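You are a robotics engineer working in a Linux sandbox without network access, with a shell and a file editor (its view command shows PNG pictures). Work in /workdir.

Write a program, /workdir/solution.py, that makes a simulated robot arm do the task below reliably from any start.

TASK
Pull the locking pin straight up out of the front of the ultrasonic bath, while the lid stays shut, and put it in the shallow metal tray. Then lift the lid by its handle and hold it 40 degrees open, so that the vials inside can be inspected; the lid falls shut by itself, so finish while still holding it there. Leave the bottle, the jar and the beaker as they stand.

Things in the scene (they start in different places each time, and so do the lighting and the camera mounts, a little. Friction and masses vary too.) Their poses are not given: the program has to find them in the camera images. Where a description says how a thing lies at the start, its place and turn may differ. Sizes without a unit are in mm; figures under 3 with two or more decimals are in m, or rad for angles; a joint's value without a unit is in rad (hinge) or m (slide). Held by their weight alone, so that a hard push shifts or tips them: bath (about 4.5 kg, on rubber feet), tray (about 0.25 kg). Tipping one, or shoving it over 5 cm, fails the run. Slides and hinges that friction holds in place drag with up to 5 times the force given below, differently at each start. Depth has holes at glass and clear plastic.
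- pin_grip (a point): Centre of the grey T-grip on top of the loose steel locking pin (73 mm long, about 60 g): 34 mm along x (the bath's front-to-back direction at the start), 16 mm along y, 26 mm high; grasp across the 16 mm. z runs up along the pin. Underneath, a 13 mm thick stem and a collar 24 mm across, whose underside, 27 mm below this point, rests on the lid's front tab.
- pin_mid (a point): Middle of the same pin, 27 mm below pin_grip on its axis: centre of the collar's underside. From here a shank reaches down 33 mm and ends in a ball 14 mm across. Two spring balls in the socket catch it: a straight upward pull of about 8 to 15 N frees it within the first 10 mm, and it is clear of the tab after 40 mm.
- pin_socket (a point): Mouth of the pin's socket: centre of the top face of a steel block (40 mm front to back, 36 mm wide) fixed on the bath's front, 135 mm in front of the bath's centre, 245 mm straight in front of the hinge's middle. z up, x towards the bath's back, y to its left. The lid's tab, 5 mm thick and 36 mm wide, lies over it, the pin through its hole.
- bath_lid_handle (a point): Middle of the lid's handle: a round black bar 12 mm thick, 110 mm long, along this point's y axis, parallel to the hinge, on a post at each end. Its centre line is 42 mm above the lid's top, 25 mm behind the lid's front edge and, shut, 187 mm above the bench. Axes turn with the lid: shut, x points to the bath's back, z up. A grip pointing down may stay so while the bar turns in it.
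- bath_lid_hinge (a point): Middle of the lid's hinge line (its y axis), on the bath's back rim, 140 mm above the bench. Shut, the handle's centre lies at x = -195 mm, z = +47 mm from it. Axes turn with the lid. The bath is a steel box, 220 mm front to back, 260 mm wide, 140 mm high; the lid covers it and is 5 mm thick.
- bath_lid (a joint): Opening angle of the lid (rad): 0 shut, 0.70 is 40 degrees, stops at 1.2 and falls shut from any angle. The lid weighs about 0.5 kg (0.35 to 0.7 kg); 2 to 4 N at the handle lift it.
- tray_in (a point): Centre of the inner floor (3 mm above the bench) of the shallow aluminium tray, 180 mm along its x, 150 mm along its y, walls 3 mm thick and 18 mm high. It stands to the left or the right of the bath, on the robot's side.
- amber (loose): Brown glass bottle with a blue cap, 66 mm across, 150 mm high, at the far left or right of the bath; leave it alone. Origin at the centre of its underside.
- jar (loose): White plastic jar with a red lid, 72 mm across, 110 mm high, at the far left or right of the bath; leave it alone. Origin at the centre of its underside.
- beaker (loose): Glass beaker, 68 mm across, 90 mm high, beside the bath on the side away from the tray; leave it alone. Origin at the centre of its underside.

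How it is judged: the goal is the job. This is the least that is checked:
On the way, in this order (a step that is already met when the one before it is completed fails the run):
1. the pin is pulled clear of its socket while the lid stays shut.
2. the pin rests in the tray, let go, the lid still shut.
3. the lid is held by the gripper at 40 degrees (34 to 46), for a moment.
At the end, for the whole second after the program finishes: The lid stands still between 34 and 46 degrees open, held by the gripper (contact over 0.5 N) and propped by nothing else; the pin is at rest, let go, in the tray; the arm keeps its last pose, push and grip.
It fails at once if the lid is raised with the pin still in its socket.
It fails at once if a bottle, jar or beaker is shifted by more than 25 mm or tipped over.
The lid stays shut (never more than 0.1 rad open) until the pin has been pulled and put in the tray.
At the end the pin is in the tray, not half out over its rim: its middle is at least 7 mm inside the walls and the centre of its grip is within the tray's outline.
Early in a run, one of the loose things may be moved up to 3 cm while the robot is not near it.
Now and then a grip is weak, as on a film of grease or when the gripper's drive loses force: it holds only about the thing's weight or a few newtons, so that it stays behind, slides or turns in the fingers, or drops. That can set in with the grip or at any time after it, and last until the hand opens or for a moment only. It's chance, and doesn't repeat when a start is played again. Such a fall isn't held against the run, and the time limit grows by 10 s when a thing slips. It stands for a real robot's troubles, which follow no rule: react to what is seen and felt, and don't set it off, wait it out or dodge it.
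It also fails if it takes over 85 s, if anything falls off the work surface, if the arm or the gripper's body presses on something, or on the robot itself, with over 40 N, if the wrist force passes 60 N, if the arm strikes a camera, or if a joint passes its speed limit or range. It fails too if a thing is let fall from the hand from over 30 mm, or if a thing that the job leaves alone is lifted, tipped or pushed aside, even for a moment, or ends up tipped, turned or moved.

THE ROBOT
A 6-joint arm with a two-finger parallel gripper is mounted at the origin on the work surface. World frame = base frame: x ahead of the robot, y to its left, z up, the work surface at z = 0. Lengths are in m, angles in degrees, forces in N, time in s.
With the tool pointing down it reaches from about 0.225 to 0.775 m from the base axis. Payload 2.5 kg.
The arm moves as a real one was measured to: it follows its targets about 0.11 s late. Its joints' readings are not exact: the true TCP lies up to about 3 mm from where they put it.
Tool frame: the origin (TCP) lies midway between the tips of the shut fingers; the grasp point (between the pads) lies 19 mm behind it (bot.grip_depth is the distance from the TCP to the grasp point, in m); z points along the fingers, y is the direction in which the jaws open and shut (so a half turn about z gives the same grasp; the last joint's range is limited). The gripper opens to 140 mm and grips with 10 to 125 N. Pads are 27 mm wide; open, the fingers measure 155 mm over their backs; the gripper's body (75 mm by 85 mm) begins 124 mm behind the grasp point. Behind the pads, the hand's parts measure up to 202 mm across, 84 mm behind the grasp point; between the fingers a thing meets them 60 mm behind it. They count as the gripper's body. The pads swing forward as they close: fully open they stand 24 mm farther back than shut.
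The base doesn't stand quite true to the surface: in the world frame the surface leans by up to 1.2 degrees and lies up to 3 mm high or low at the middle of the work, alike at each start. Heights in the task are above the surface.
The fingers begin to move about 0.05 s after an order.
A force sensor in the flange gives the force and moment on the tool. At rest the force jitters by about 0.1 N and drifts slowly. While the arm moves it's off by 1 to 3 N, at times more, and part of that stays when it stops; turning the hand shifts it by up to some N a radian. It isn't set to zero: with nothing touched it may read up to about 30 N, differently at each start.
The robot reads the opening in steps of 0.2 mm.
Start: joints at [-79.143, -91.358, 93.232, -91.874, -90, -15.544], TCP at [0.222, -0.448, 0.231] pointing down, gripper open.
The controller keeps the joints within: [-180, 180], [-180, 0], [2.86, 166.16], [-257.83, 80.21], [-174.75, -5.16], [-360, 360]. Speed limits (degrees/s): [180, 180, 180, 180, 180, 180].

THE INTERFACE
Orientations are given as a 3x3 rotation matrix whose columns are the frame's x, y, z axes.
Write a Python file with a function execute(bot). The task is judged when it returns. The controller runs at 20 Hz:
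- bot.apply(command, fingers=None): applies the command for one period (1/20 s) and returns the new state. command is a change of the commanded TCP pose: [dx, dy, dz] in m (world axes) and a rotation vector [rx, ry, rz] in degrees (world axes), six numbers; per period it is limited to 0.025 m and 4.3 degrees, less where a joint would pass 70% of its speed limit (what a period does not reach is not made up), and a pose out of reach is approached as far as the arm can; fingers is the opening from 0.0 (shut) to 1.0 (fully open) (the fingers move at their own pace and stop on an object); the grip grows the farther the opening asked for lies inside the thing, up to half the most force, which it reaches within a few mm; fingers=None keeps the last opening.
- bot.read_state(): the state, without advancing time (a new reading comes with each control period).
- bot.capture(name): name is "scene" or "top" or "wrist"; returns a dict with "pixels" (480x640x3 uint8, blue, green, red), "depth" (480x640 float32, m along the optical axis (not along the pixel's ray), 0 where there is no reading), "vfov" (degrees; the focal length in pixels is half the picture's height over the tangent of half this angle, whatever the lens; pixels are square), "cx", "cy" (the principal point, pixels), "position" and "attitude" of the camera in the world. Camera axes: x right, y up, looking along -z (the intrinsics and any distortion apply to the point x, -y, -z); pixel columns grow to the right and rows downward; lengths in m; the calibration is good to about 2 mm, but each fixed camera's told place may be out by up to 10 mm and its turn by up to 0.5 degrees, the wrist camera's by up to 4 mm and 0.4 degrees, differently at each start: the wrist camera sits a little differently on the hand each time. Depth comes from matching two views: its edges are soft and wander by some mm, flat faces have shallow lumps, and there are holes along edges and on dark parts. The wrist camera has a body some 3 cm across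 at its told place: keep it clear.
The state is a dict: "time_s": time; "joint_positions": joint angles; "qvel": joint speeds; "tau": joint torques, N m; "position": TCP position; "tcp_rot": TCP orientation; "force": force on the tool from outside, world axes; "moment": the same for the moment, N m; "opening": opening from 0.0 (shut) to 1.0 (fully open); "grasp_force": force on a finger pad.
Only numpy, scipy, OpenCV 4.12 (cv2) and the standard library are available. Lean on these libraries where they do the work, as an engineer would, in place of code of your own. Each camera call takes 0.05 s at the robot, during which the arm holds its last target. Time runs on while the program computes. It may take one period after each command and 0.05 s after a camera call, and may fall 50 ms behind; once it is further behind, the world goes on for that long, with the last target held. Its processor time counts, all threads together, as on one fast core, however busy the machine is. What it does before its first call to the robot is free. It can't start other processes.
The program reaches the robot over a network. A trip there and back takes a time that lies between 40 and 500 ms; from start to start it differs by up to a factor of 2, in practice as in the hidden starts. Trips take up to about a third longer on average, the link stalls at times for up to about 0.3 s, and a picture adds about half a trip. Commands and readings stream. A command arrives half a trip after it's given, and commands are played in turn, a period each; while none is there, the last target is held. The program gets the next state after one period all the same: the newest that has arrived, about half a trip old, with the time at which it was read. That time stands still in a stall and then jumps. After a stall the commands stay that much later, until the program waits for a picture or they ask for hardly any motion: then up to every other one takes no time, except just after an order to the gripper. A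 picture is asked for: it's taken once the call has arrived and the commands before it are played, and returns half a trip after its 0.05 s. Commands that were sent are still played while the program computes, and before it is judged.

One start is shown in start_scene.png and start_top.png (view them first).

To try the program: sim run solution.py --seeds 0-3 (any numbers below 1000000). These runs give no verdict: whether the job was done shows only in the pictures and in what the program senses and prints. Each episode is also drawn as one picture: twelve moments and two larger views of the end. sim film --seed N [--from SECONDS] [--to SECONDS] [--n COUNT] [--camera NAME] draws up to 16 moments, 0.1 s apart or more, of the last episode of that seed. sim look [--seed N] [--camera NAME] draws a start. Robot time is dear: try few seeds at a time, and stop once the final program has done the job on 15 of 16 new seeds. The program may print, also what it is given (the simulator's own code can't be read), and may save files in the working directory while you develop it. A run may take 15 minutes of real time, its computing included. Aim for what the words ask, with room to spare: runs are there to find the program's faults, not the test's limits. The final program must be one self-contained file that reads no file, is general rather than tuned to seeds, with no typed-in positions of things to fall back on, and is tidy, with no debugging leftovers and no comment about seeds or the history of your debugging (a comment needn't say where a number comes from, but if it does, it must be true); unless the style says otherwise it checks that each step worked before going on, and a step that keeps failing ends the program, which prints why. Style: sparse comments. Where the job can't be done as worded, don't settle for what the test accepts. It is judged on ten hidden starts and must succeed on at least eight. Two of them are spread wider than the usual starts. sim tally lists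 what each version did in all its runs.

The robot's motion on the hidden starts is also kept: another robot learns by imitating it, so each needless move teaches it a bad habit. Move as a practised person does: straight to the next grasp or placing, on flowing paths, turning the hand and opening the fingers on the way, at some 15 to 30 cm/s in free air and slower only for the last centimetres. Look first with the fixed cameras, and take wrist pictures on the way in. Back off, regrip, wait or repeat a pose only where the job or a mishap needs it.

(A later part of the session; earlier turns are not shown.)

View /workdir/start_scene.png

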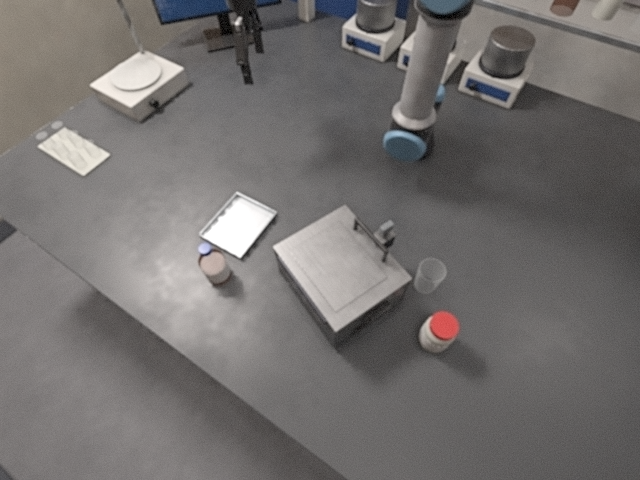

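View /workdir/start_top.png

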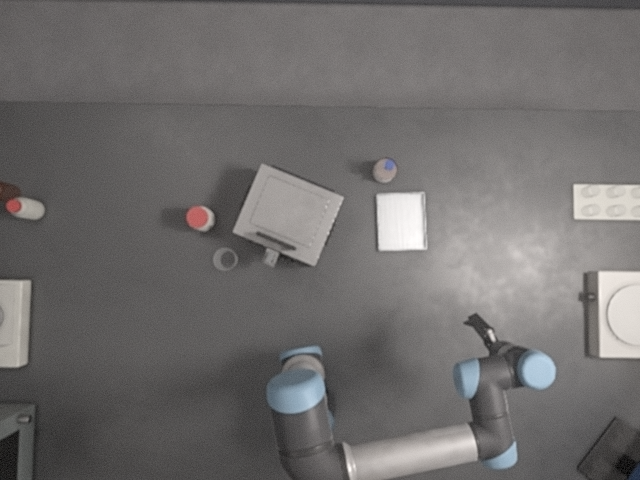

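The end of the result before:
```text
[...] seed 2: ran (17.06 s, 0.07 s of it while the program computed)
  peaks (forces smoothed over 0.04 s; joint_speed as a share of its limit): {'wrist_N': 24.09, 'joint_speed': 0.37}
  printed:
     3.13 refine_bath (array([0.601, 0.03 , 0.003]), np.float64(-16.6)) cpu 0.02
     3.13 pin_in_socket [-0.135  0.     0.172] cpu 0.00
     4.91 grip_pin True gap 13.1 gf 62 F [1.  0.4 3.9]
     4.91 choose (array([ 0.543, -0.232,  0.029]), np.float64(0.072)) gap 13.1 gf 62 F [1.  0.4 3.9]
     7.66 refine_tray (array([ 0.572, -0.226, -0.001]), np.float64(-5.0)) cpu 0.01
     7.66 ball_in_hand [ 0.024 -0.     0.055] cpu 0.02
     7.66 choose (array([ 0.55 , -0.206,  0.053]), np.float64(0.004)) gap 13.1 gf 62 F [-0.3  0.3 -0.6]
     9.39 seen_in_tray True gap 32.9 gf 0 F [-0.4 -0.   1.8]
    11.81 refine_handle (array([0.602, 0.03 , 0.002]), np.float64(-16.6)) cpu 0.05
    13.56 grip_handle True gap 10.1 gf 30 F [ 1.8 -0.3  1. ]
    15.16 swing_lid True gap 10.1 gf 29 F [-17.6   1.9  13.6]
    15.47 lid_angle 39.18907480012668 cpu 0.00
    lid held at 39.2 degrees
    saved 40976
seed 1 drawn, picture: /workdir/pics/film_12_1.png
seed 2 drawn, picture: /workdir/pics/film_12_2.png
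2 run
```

```bash
cd /workdir; cat > show.py <<'E'
import pickle,sys,cv2,numpy as np
np.set_printoptions(precision=1,suppress=True,linewidth=200)
def load(k): return pickle.load(open(f'data/r{k}.pkl','rb'))
if __name__=='__main__':
  if sys.argv[1]=='log':
    log,shots,ev=load(sys.argv[2]);a,b=map(float,sys.argv[3:5]);f0=None
    for c,f,s,p in log:
        if a<=s['time_s']<=b:
            if f0 is None:f0=s['force']
            print(f"{s['time_s']:.2f}",c[:3]*1e3,f and round(f*140,1),s['position']*1e3,s['force']-f0,f"{s['opening']*140:.1f} {s['grasp_force']:.0f}")
  else:
    ims=[]
    for k in sys.argv[2:]:
        for n,t,c,j in load(k)[1][3:]:
            im=c['pixels'].copy();cv2.putText(im,f'{k} {t:.1f}',(5,20),0,.7,(0,255,255),2);ims.append(im[:400,80:560])
    while len(ims)%5:ims.append(ims[0]*0)
    cv2.imwrite('m.png',np.vstack([np.hstack(ims[i:i+5]) for i in range(0,len(ims),5)]))
E
python3 show.py im 39509 40976; python3 show.py log 39509 3.8 11; python3 show.py log 40976 12.8 16
```

View /workdir/m.png

View /workdir/pics/film_12_1.png

```text
3.83 [-2.  -1.3 -3.9] None [531.6  -9.6 209.4] [0. 0. 0.] 36.0 0
3.87 [-1.3 -0.8 -2.7] None [528.9 -11.5 204.1] [-0.8  0.2  0.6] 36.0 0
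3.92 [-1.2 -0.8 -2.5] None [525.7 -13.7 197.9] [-0.9  0.3  0.2] 36.0 0
3.98 [-1.2 -0.7 -2.5] None [522.5 -15.9 191.6] [-1.5 -0.1 -0.4] 36.0 0
4.02 [-1.2 -0.7 -2.5] None [520.7 -17.1 188. ] [-1.   0.3  0.2] 36.0 0
4.05 [-1.2 -0.7 -2.5] None [519.5 -17.9 185.7] [-0.7  0.4  0.5] 36.0 0
4.10 [-1.3 -0.7 -2.5] None [518.  -18.8 182.7] [-0.5  0.4 -0.1] 36.0 0
4.17 [-1.3 -0.7 -2.5] None [516.3 -19.9 179.1] [-0.7  0.2  0.9] 36.0 0
4.22 [-1.  -0.5 -2.1] None [514.8 -20.8 176.1] [-0.2 -0.2  0.3] 36.0 0
4.28 [-0.4 -0.2 -0.7] None [513.5 -21.5 173.6] [-0.2  0.2  1. ] 36.0 0
4.32 [0. 0. 0.] None [512.5 -22.1 171.5] [-0.2  0.1  1. ] 36.0 0
4.37 [0. 0. 0.] None [511.3 -22.7 169.1] [-0.7 -0.1  1. ] 36.0 0
4.41 [0. 0. 0.] None [510.4 -23.2 167.4] [-0.9 -0.   0.9] 36.0 0
4.47 [0. 0. 0.] None [509.6 -23.6 165.8] [-0.7 -0.7  0.6] 36.0 0
4.52 [0. 0. 0.] 0.0 [509.4 -23.7 165.5] [-0.2 -0.5  0.5] 36.0 0
4.57 [0. 0. 0.] None [509.3 -23.7 165.2] [-0.3 -0.1  0.5] 36.0 0
4.62 [0. 0. 0.] None [509.3 -23.8 165.1] [-0.4 -0.4  0.6] 36.0 0
4.66 [0. 0. 0.] None [509.3 -23.8 165.1] [-0.4 -0.5  0.5] 31.9 0
4.72 [0. 0. 0.] None [509.3 -23.8 165.1] [ 1.3 -4.5  3.2] 15.8 2
4.77 [0. 0. 0.] None [509.4 -23.8 165.3] [-0.3  0.7  4. ] 13.1 62
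4.83 [0. 0. 0.] None [509.4 -23.8 165.3] [-0.   0.3  4.2] 13.1 62
4.88 [0. 0. 0.] None [509.4 -23.8 165.3] [-0.1  0.3  4.4] 13.1 62
4.92 [-0.  -0.   0.9] None [509.4 -23.8 165.3] [-0.2 -0.   4. ] 13.1 63
4.97 [-0.  -0.   1.9] None [509.4 -23.8 165.3] [-0.3 -0.1  3.8] 13.1 63
5.01 [-0. -0.  2.] None [509.4 -23.8 165.2] [-0.4 -0.4  0.3] 15.4 13
5.08 [-0. -0.  2.] None [509.3 -23.8 165.4] [-0.4 -0.5  0.4] 15.8 3
5.11 [-0. -0.  2.] None [509.3 -23.8 165.8] [ 0.  -0.6  0.8] 15.8 3
5.17 [-0. -0.  2.] None [509.2 -23.8 167.6] [-0.4 -0.2  0.8] 15.8 3
5.22 [-0.  -0.   2.1] None [509.3 -23.9 169.1] [-0.   0.4  0.7] 15.8 3
5.25 [-0.  -0.   3.4] None [509.2 -23.9 170.4] [-0.5  0.3  0.1] 15.8 3
5.33 [-0.  -0.   5.1] None [509.2 -23.9 173.3] [-0.7  0.   1. ] 15.8 3
5.38 [-0.1 -0.1  5.9] None [509.2 -23.9 175.3] [-0.5 -0.4 -0. ] 15.8 3
5.42 [-0.1 -0.1  5.9] None [509.2 -23.9 177.2] [-0.1 -0.6 -0.1] 15.8 2
5.47 [-0.1 -0.1  5.9] None [509.2 -24.  180.9] [ -0.2  -1.2 -11.9] 11.6 66
5.53 [-0.1 -0.1  5.9] None [509.  -23.9 185.2] [ 0.1 -1.  -2.7] 11.6 67
5.57 [-0.1 -0.1  5.9] None [509.  -24.1 189.9] [0.8 1.3 0.9] 11.6 67
5.62 [-0.1 -0.1  6.5] None [509.  -24.1 195.6] [-1.1  0.2 -0.1] 11.6 67
5.67 [-0.3  0.4  7.6] None [509.  -24.1 202.5] [-0.1  0.8  0.1] 11.6 67
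5.72 [-0.8  1.5  8. ] None [509.  -24.1 207.4] [-0.9 -0.2 -0.8] 11.6 67
5.78 [-1.6  3.2  7.6] None [508.9 -24.2 214.5] [-0.6  0.3 -0.5] 11.6 67
5.83 [-2.4  4.9  6. ] None [508.8 -24.  221. ] [-0.3 -0.3 -0.6] 11.6 67
5.88 [-3.1  6.5  4.1] None [508.4 -23.5 228.2] [-0.2 -0.3 -0.4] 11.6 67
5.92 [-3.9  8.1  2.3] None [507.8 -22.3 234.4] [-0.5 -0.3 -0.2] 11.6 67
5.97 [-4.6  9.7  0.4] None [506.5 -19.6 241.6] [-0.8 -0.8  0.3] 11.6 67
6.02 [-5.4 11.4 -0.6] None [504.5 -15.4 247.8] [ 0.9 -0.2  0.3] 11.6 67
6.08 [-5.9 12.5 -0.7] None [501.2  -8.4 253.1] [ 0.7 -1.6  2.3] 11.6 67
6.12 [-5.9 12.5 -0.7] None [498.3  -2.1 255.5] [ 0.4 -0.9  1.4] 11.6 67
6.17 [-5.9 12.5 -0.7] None [493.2   8.6 257. ] [ 0.2 -1.2  1.4] 11.6 67
6.22 [-5.9 12.5 -0.7] None [489.   17.5 257.2] [ 0.4 -0.4  2.3] 11.6 67
6.26 [-5.9 12.5 -0.7] None [484.4  27.2 257. ] [ 0.  -0.   1.8] 11.6 67
6.33 [-5.9 12.5 -0.7] None [476.8  43.4 256.5] [-0.5 -1.   1. ] 11.6 67
6.38 [-5.9 12.5 -0.7] None [470.9  55.8 255.9] [-1.3 -0.5  1.8] 11.6 67
6.42 [-5.9 12.5 -0.7] None [466.   66.1 255.5] [-0.1 -0.5  2.4] 11.6 67
6.47 [-5.9 12.5 -0.7] None [459.2  80.7 254.7] [ 1.  -1.5  1.6] 11.6 67
6.52 [-5.9 12.5 -0.7] None [454.3  91.1 254.2] [-0.7 -1.7  2.8] 11.6 67
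6.57 [-5.9 12.5 -0.7] None [448.4 103.5 253.5] [-0.7 -1.1  3. ] 11.6 67
6.62 [-5.9 12.5 -0.7] None [441.6 118.1 252.8] [ 0.1 -1.6  3.6] 11.6 67
6.67 [-5.9 12.5 -0.7] None [435.7 130.6 252.1] [-1.2 -2.6  3.4] 11.6 67
6.72 [-5.9 12.5 -0.7] None [429.8 143.  251.4] [-0.6 -3.1  4.3] 11.6 67
6.77 [-5.9 12.5 -0.7] None [424.9 153.4 250.9] [-0.8 -2.2  4.6] 11.6 67
6.82 [-5.9 12.5 -0.7] None [419.1 165.9 250.2] [-1.4 -1.5  2.4] 11.6 67
6.88 [-5.9 12.5 -0.7] None [412.2 180.5 249.4] [-0.7 -2.6  4.6] 11.6 67
6.91 [-5.9 12.5 -0.7] None [408.3 188.7 249. ] [-2.  -2.6  4.1] 11.6 67
6.97 [-5.9 12.5 -0.7] None [400.5 205.4 248. ] [-2.2 -1.9  5.3] 11.6 67
7.00 [-5.9 12.5 -0.7] None [397.6 211.6 247.7] [-1.5 -2.9  5. ] 11.6 67
7.08 [-5.8 12.4 -0.7] None [388.8 230.3 246.7] [-2.3 -2.4  5.8] 11.6 67
7.12 [-5.5 11.6 -1.6] None [383.9 240.7 246.1] [-2.9 -1.6  6.3] 11.6 67
7.17 [-5.  10.7 -2.6] None [378.  253.2 245.4] [-2.5 -2.1  4.9] 11.6 67
7.22 [-4.6  9.7 -3.6] None [371.2 267.6 244.6] [-2.7 -3.9  5. ] 11.6 67
7.26 [-4.1  8.7 -4.6] None [367.4 275.8 244. ] [-2.6 -3.6  6. ] 11.6 67
7.32 [-3.7  7.8 -5.6] None [360.9 289.6 242.4] [-3.5 -3.8  7. ] 11.6 67
7.37 [-3.2  6.8 -6.6] None [355.7 300.5 240.2] [-3.8 -3.4  7.8] 11.6 67
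7.42 [-2.8  5.9 -7.6] None [350.1 312.2 236.3] [-4.2 -3.3  6.8] 11.6 67
7.46 [-2.3  4.9 -8.6] None [347.2 318.3 233.6] [-3.4 -3.5  7.8] 11.6 67
7.51 [-1.9  4.  -9.6] None [343.2 326.7 228.6] [-4.  -4.2  7.8] 11.6 67
7.57 [ -1.4   3.  -10.6] None [339.2 335.3 221.5] [-4.6 -3.2  7.2] 11.6 67
7.62 [ -1.    2.  -11.6] None [336.2 341.7 214.3] [-4.8 -3.2  6.5] 11.6 67
7.66 [ -0.5   1.  -11.7] None [334.  346.2 207.6] [-5.  -4.   7.5] 11.6 67
7.72 [ -0.1   0.2 -10.8] None [331.6 351.5 196.9] [-4.2 -3.3  8.2] 11.6 67
7.77 [ 0.   0.  -9.4] None [330.  354.9 186.7] [-4.4 -3.7  8.3] 11.6 67
7.83 [ 0.   0.  -7.7] None [328.6 357.7 173.8] [-5.3 -2.1  7.9] 11.6 67
7.86 [ 0.  0. -6.] None [328.1 358.7 166.2] [-4.5 -3.7  6.5] 11.6 67
7.92 [ 0.   0.  -4.3] None [327.5 359.6 151.9] [-4.7 -4.2  6.7] 11.6 67
7.97 [ 0.   0.  -2.5] None [327.3 359.7 142.4] [-3.4 -3.4  6.6] 11.6 67
8.03 [ 0.   0.  -0.9] None [327.2 359.7 134.4] [-4.5 -3.   6.1] 11.6 67
8.28 [ 0.3 -0.3 -0.2] None [327.2 359.7 118.3] [-4.5 -3.6  6.9] 11.6 67
8.33 [ 0.9 -0.9 -0.7] None [327.2 359.7 118.1] [-4.1 -3.9  7.1] 11.6 67
8.38 [ 1.5 -1.6 -1.1] None [327.3 359.7 118. ] [-4.3 -3.6  7.3] 11.6 67
8.43 [ 2.1 -2.2 -1.6] None [327.4 359.7 117.9] [-4.4 -2.9  6.8] 11.6 67
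8.48 [ 2.6 -2.7 -2. ] None [327.8 359.3 117.6] [-4.3 -2.7  7.3] 11.6 67
8.53 [ 2.7 -2.8 -2. ] None [328.6 358.6 117. ] [-4.8 -2.2  6.8] 11.6 67
8.58 [ 2.6 -2.7 -1.9] None [330.2 357.  115.7] [-4.8 -2.   6.8] 11.6 67
8.63 [ 2.6 -2.7 -1.9] None [332.2 354.9 114.1] [-5.  -2.3  7.5] 11.6 67
8.68 [ 2.6 -2.6 -1.9] None [334.5 352.3 112.2] [-4.5 -2.8  6.5] 11.6 67
8.74 [ 2.5 -2.6 -1.9] None [337.5 349.  109.8] [-4.2 -3.2  6.6] 11.6 67
8.78 [ 2.5 -2.6 -1.8] None [339.6 346.7 108.2] [-4.5 -2.4  6.6] 11.6 67
8.82 [ 2.4 -2.5 -1.8] None [341.8 344.4 106.5] [-5.2 -3.8  6.9] 11.6 67
8.89 [ 2.4 -2.5 -1.8] None [345.2 340.8 104. ] [-5.4 -3.   6.6] 11.6 67
8.93 [ 2.4 -2.5 -1.8] None [347.2 338.7 102.5] [-5.7 -2.4  5.6] 11.6 67
8.98 [ 2.4 -2.5 -1.7] None [349.7 336.1 100.6] [-5.2 -2.4  6.6] 11.6 67
9.03 [ 2.4 -2.4 -1.7] None [352.1 333.5  98.8] [-5.1 -2.6  6.3] 11.6 67
9.09 [ 2.4 -2.4 -1.7] None [354.8 330.8  96.9] [-5.9 -2.3  6.5] 11.6 67
9.14 [ 2.4 -2.4 -1.7] None [357.1 328.5  95.3] [-5.7 -1.6  7.6] 11.6 67
9.18 [ 2.4 -2.5 -1.7] None [359.  326.5  93.8] [-5.4 -1.4  7.1] 11.6 67
9.23 [ 2.4 -2.5 -1.8] None [361.4 324.1  92.1] [-5.5 -1.6  7. ] 11.6 67
9.29 [ 2.4 -2.5 -1.8] None [364.1 321.2  90. ] [-6.1 -0.2  7.3] 11.6 67
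9.33 [ 2.5 -2.6 -1.8] None [366.1 319.2  88.6] [-6.4 -1.9  7.2] 11.6 67
9.38 [ 2.5 -2.6 -1.9] None [368.5 316.7  86.9] [-7.6 -1.8  6.5] 11.6 67
9.43 [ 2.6 -2.7 -1.9] None [370.9 314.3  85.1] [-6.5 -1.7  7.3] 11.6 67
9.48 [ 2.7 -2.8 -2. ] None [373.3 311.8  83.4] [-6.8 -1.6  6.8] 11.6 67
9.53 [ 2.8 -2.9 -2. ] None [375.8 309.2  81.6] [-8.  -1.3  6.7] 11.6 67
9.58 [ 2.8 -2.9 -2. ] None [378.4 306.6  79.8] [-8.1 -0.5  7.7] 11.6 67
9.62 [ 2.7 -2.8 -2.3] None [380.6 304.4  78.3] [-6.7 -2.5  7.6] 11.6 67
9.69 [ 2.  -2.1 -2.8] None [383.9 301.   75.9] [-7.  -0.9  7.5] 11.6 67
9.73 [ 1.3 -1.3 -2.7] None [386.1 298.8  74.4] [-7.8 -1.6  7.5] 11.6 67
9.78 [ 0.7 -0.7 -2.1] None [388.8 296.   72.4] [-8.  -2.5  7.4] 11.6 67
9.83 [ 0.4 -0.4 -1.3] None [391.5 293.4  70.3] [-7.2 -2.3  7.3] 11.6 67
9.88 [ 0.3 -0.3 -1.2] None [393.7 291.2  67.8] [-7.3 -2.1  7. ] 11.6 67
9.93 [ 0.3 -0.3 -1.2] None [395.3 289.6  65.4] [-7.2 -1.9  6.6] 11.6 67
9.99 [ 0.2 -0.2 -1.3] None [396.3 288.4  62.9] [-8.3 -2.1  5.9] 11.6 67
10.03 [ 0.2 -0.2 -1.3] None [396.7 287.9  61.5] [-7.7 -2.   7. ] 11.6 67
10.08 [ 0.2 -0.2 -1.4] None [397.1 287.5  60.1] [-7.4 -2.   7.4] 11.6 67
10.13 [ 0.2 -0.2 -1.4] None [397.4 287.2  58.8] [-8.1 -2.   7.6] 11.6 67
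10.18 [ 0.1 -0.1 -1.5] None [397.6 286.9  57.5] [-7.7 -1.5  7.6] 11.6 67
10.23 [ 0.1 -0.1 -1.5] None [397.8 286.7  56.2] [-8.4 -2.1  7.1] 11.6 67
10.28 [ 0.1 -0.1 -1.6] None [398.  286.5  54.8] [-8.1 -2.2  7. ] 11.6 67
10.33 [ 0.1 -0.1 -1.7] None [398.2 286.3  53.4] [-8.4 -1.8  6.9] 11.6 67
10.39 [ 0.  -0.  -1.7] None [398.4 286.2  51.7] [-8.5 -2.   7.1] 11.6 67
10.43 [ 0.  -0.  -1.8] None [398.5 286.   50.4] [-8.3 -1.6  7.9] 11.6 67
10.49 [ 0.  -0.  -1.8] None [398.6 285.9  48.6] [-8.1 -1.4  7.5] 11.6 67
10.52 [ 0.   0.  -0.9] None [398.6 285.9  47.8] [-8.  -1.7  7.4] 11.6 67
10.57 [0. 0. 0.] None [398.7 285.8  45.8] [-8.5 -1.7  6.7] 11.6 67
10.63 [0. 0. 0.] None [398.7 285.8  43.8] [-8.3 -1.8  6.5] 11.6 67
10.69 [0. 0. 0.] 31.6 [398.7 285.8  42. ] [-8.5 -2.2  6.4] 11.6 67
10.73 [0. 0. 0.] None [398.6 285.8  41.2] [-8.2 -2.2  6.6] 11.6 67
10.78 [0. 0. 0.] None [398.6 285.8  40.7] [-8.1 -1.7  6.8] 11.6 67
10.83 [0. 0. 0.] None [398.7 285.8  40.5] [-8.1 -2.1  7.4] 17.6 0
10.89 [0. 0. 0.] None [398.7 285.8  40.5] [-8.  -1.8  7.8] 30.4 0
12.82 [ 0.   0.  -2.9] None [518.2  53.1 189.8] [0. 0. 0.] 32.0 0
12.86 [ 0.   0.  -2.9] None [518.3  53.1 187.1] [ 0.4 -0.  -0. ] 32.0 0
12.92 [ 0.   0.  -2.9] None [518.4  53.1 183.6] [ 0.  -0.4 -0.1] 32.0 0
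12.97 [ 0.   0.  -2.4] None [518.4  53.1 180.6] [ 0.6 -0.  -0. ] 32.0 0
13.02 [ 0.   0.  -0.9] None [518.4  53.2 177.7] [ 0.4 -0.  -0.5] 32.0 0
13.06 [0. 0. 0.] None [518.5  53.2 175.3] [ 1.1 -0.2 -0.6] 32.0 0
13.12 [0. 0. 0.] None [518.4  53.2 172.2] [ 0.3 -0.3 -0.7] 32.0 0
13.17 [0. 0. 0.] None [518.5  53.2 170.6] [ 0.3 -0.3  0.1] 32.0 0
13.22 [0. 0. 0.] None [518.4  53.2 169.7] [ 0.  -0.3 -0.7] 32.0 0
13.26 [0. 0. 0.] 9.0 [518.4  53.2 169.4] [-0.1  0.1  0.1] 32.0 0
13.32 [0. 0. 0.] None [518.5  53.2 169.3] [ 0.2 -0.  -0. ] 32.0 0
13.36 [0. 0. 0.] None [518.5  53.2 169.2] [ 0.1 -0.3  0.2] 31.0 0
13.42 [0. 0. 0.] None [518.5  53.2 169.2] [-0.1 -0.3 -0. ] 17.9 0
13.47 [0. 0. 0.] None [518.8  53.1 169.3] [ 1.2 -0.3  0.2] 10.3 27
13.52 [0. 0. 0.] None [518.8  53.1 169.4] [ 1.8 -0.5  0.3] 10.1 30
13.56 [0. 0. 0.] None [518.8  53.1 169.4] [ 1.8 -0.6  0.4] 10.1 30
13.60 [ 0.1 -0.   0.3] None [518.8  53.1 169.4] [ 1.6 -0.6  0.6] 10.1 30
13.67 [ 0.2 -0.1  1. ] None [518.8  53.1 169.4] [ 1.9 -0.5  0.4] 10.1 30
13.72 [ 0.4 -0.1  1.6] None [518.8  53.1 169.4] [ 2.3 -0.6 -0.6] 10.1 30
13.77 [ 0.5 -0.2  2.2] None [518.7  53.1 169.5] [ 3.5 -0.4 -5.8] 10.1 29
13.82 [ 0.7 -0.2  2.8] None [518.8  53.1 169.9] [ 4.1 -0.9 -5.6] 10.1 29
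13.87 [ 0.9 -0.3  3.4] None [519.  53. 171.] [ 4.1 -0.9 -6.5] 10.1 29
13.92 [ 1.1 -0.4  3.9] None [519.4  52.8 172.7] [ 4.4 -0.7 -6.9] 10.1 29
13.95 [ 1.4 -0.5  4.4] None [519.8  52.7 174.2] [ 3.5 -0.5 -7. ] 10.1 29
14.01 [ 1.6 -0.5  4.8] None [520.5  52.5 177.4] [ 2.4 -1.4 -7.9] 10.1 29
14.06 [ 1.9 -0.6  5.1] None [521.4  52.2 180.8] [ 3.  -0.9 -7.8] 10.1 29
14.11 [ 2.2 -0.7  5.4] None [522.5  51.8 184.6] [ 2.6 -0.5 -7.4] 10.1 29
14.17 [ 2.5 -0.8  5.6] None [524.1  51.3 189.7] [ 1.9 -0.5 -6.7] 10.1 29
14.22 [ 2.7 -0.9  5.8] None [525.7  50.7 194.5] [-0.8  0.4 -7.5] 10.1 29
14.26 [ 3.  -1.   5.9] None [527.3  50.2 198.8] [-1.8  0.1 -6.4] 10.1 29
14.31 [ 3.3 -1.   5.9] None [529.4  49.6 204.1] [-1.9  1.2 -5.6] 10.1 29
14.37 [ 3.5 -1.1  5.8] None [532.2  48.7 210.7] [-4.5 -0.1 -4.7] 10.1 29
14.42 [ 3.7 -1.2  5.7] None [534.8  47.8 216.4] [-6.   0.8 -4.1] 10.1 29
14.46 [ 3.8 -1.2  5.5] None [537.3  47.  221.3] [-7.8  1.3 -3.2] 10.1 29
14.52 [ 3.9 -1.2  5.3] None [540.9  45.9 228.1] [-10.1   1.4  -1.4] 10.1 29
14.57 [ 4.  -1.2  5. ] None [544.3  44.8 234. ] [-12.7   2.2   1.6] 10.1 29
14.62 [ 3.9 -1.2  4.7] None [547.9  43.7 239.6] [-14.2   2.    2.7] 10.1 29
14.66 [ 3.8 -1.2  4.3] None [550.9  42.7 244.2] [-15.    2.7   5. ] 10.1 30
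14.72 [ 3.7 -1.1  4. ] None [555.4  41.3 250.4] [-16.6   2.3   6. ] 10.1 30
14.77 [ 3.5 -1.1  3.6] None [559.2  40.1 255.4] [-18.4   2.6   8. ] 10.1 30
14.82 [ 3.2 -1.   3.2] None [563.   39.  260.1] [-19.3   1.4   9.9] 10.1 30
14.86 [ 2.9 -0.9  2.8] None [566.1  38.  263.8] [-19.8   2.5  11.2] 10.1 30
14.91 [ 2.5 -0.8  2.4] None [569.8  36.9 267.8] [-20.2   2.3  12. ] 10.1 30
14.96 [ 2.1 -0.6  2. ] None [573.2  35.8 271.5] [-19.7   1.8  13.4] 10.1 30
15.02 [ 1.6 -0.5  1.6] None [576.8  34.7 275.2] [-20.    1.3  13.6] 10.1 30
15.07 [ 1.2 -0.4  1.2] None [579.7  33.8 278. ] [-19.    2.5  14. ] 10.1 30
15.11 [ 0.7 -0.2  0.7] None [581.7  33.1 280. ] [-19.4   1.7  13.4] 10.1 30
15.16 [ 0.2 -0.1  0.3] None [583.8  32.5 281.9] [-17.6   1.7  12.9] 10.1 29
15.21 [0. 0. 0.] None [585.4  32.  283.5] [-16.4   1.5  12.3] 10.1 29
15.27 [0. 0. 0.] None [586.8  31.5 284.7] [-15.4   0.6  11.4] 10.1 29
15.32 [0. 0. 0.] None [587.4  31.3 285.3] [-15.2   1.2  11.3] 10.1 29
15.36 [0. 0. 0.] None [587.7  31.3 285.6] [-14.4   1.2  10.8] 10.1 29
15.42 [0. 0. 0.] None [587.8  31.2 285.7] [-14.    1.   10.3] 10.1 29
15.47 [0. 0. 0.] None [587.9  31.2 285.7] [-13.8   1.   10.5] 10.1 29
15.68 [0. 0. 0.] None [587.9  31.2 285.8] [-13.6   1.   10.2] 10.1 29
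```

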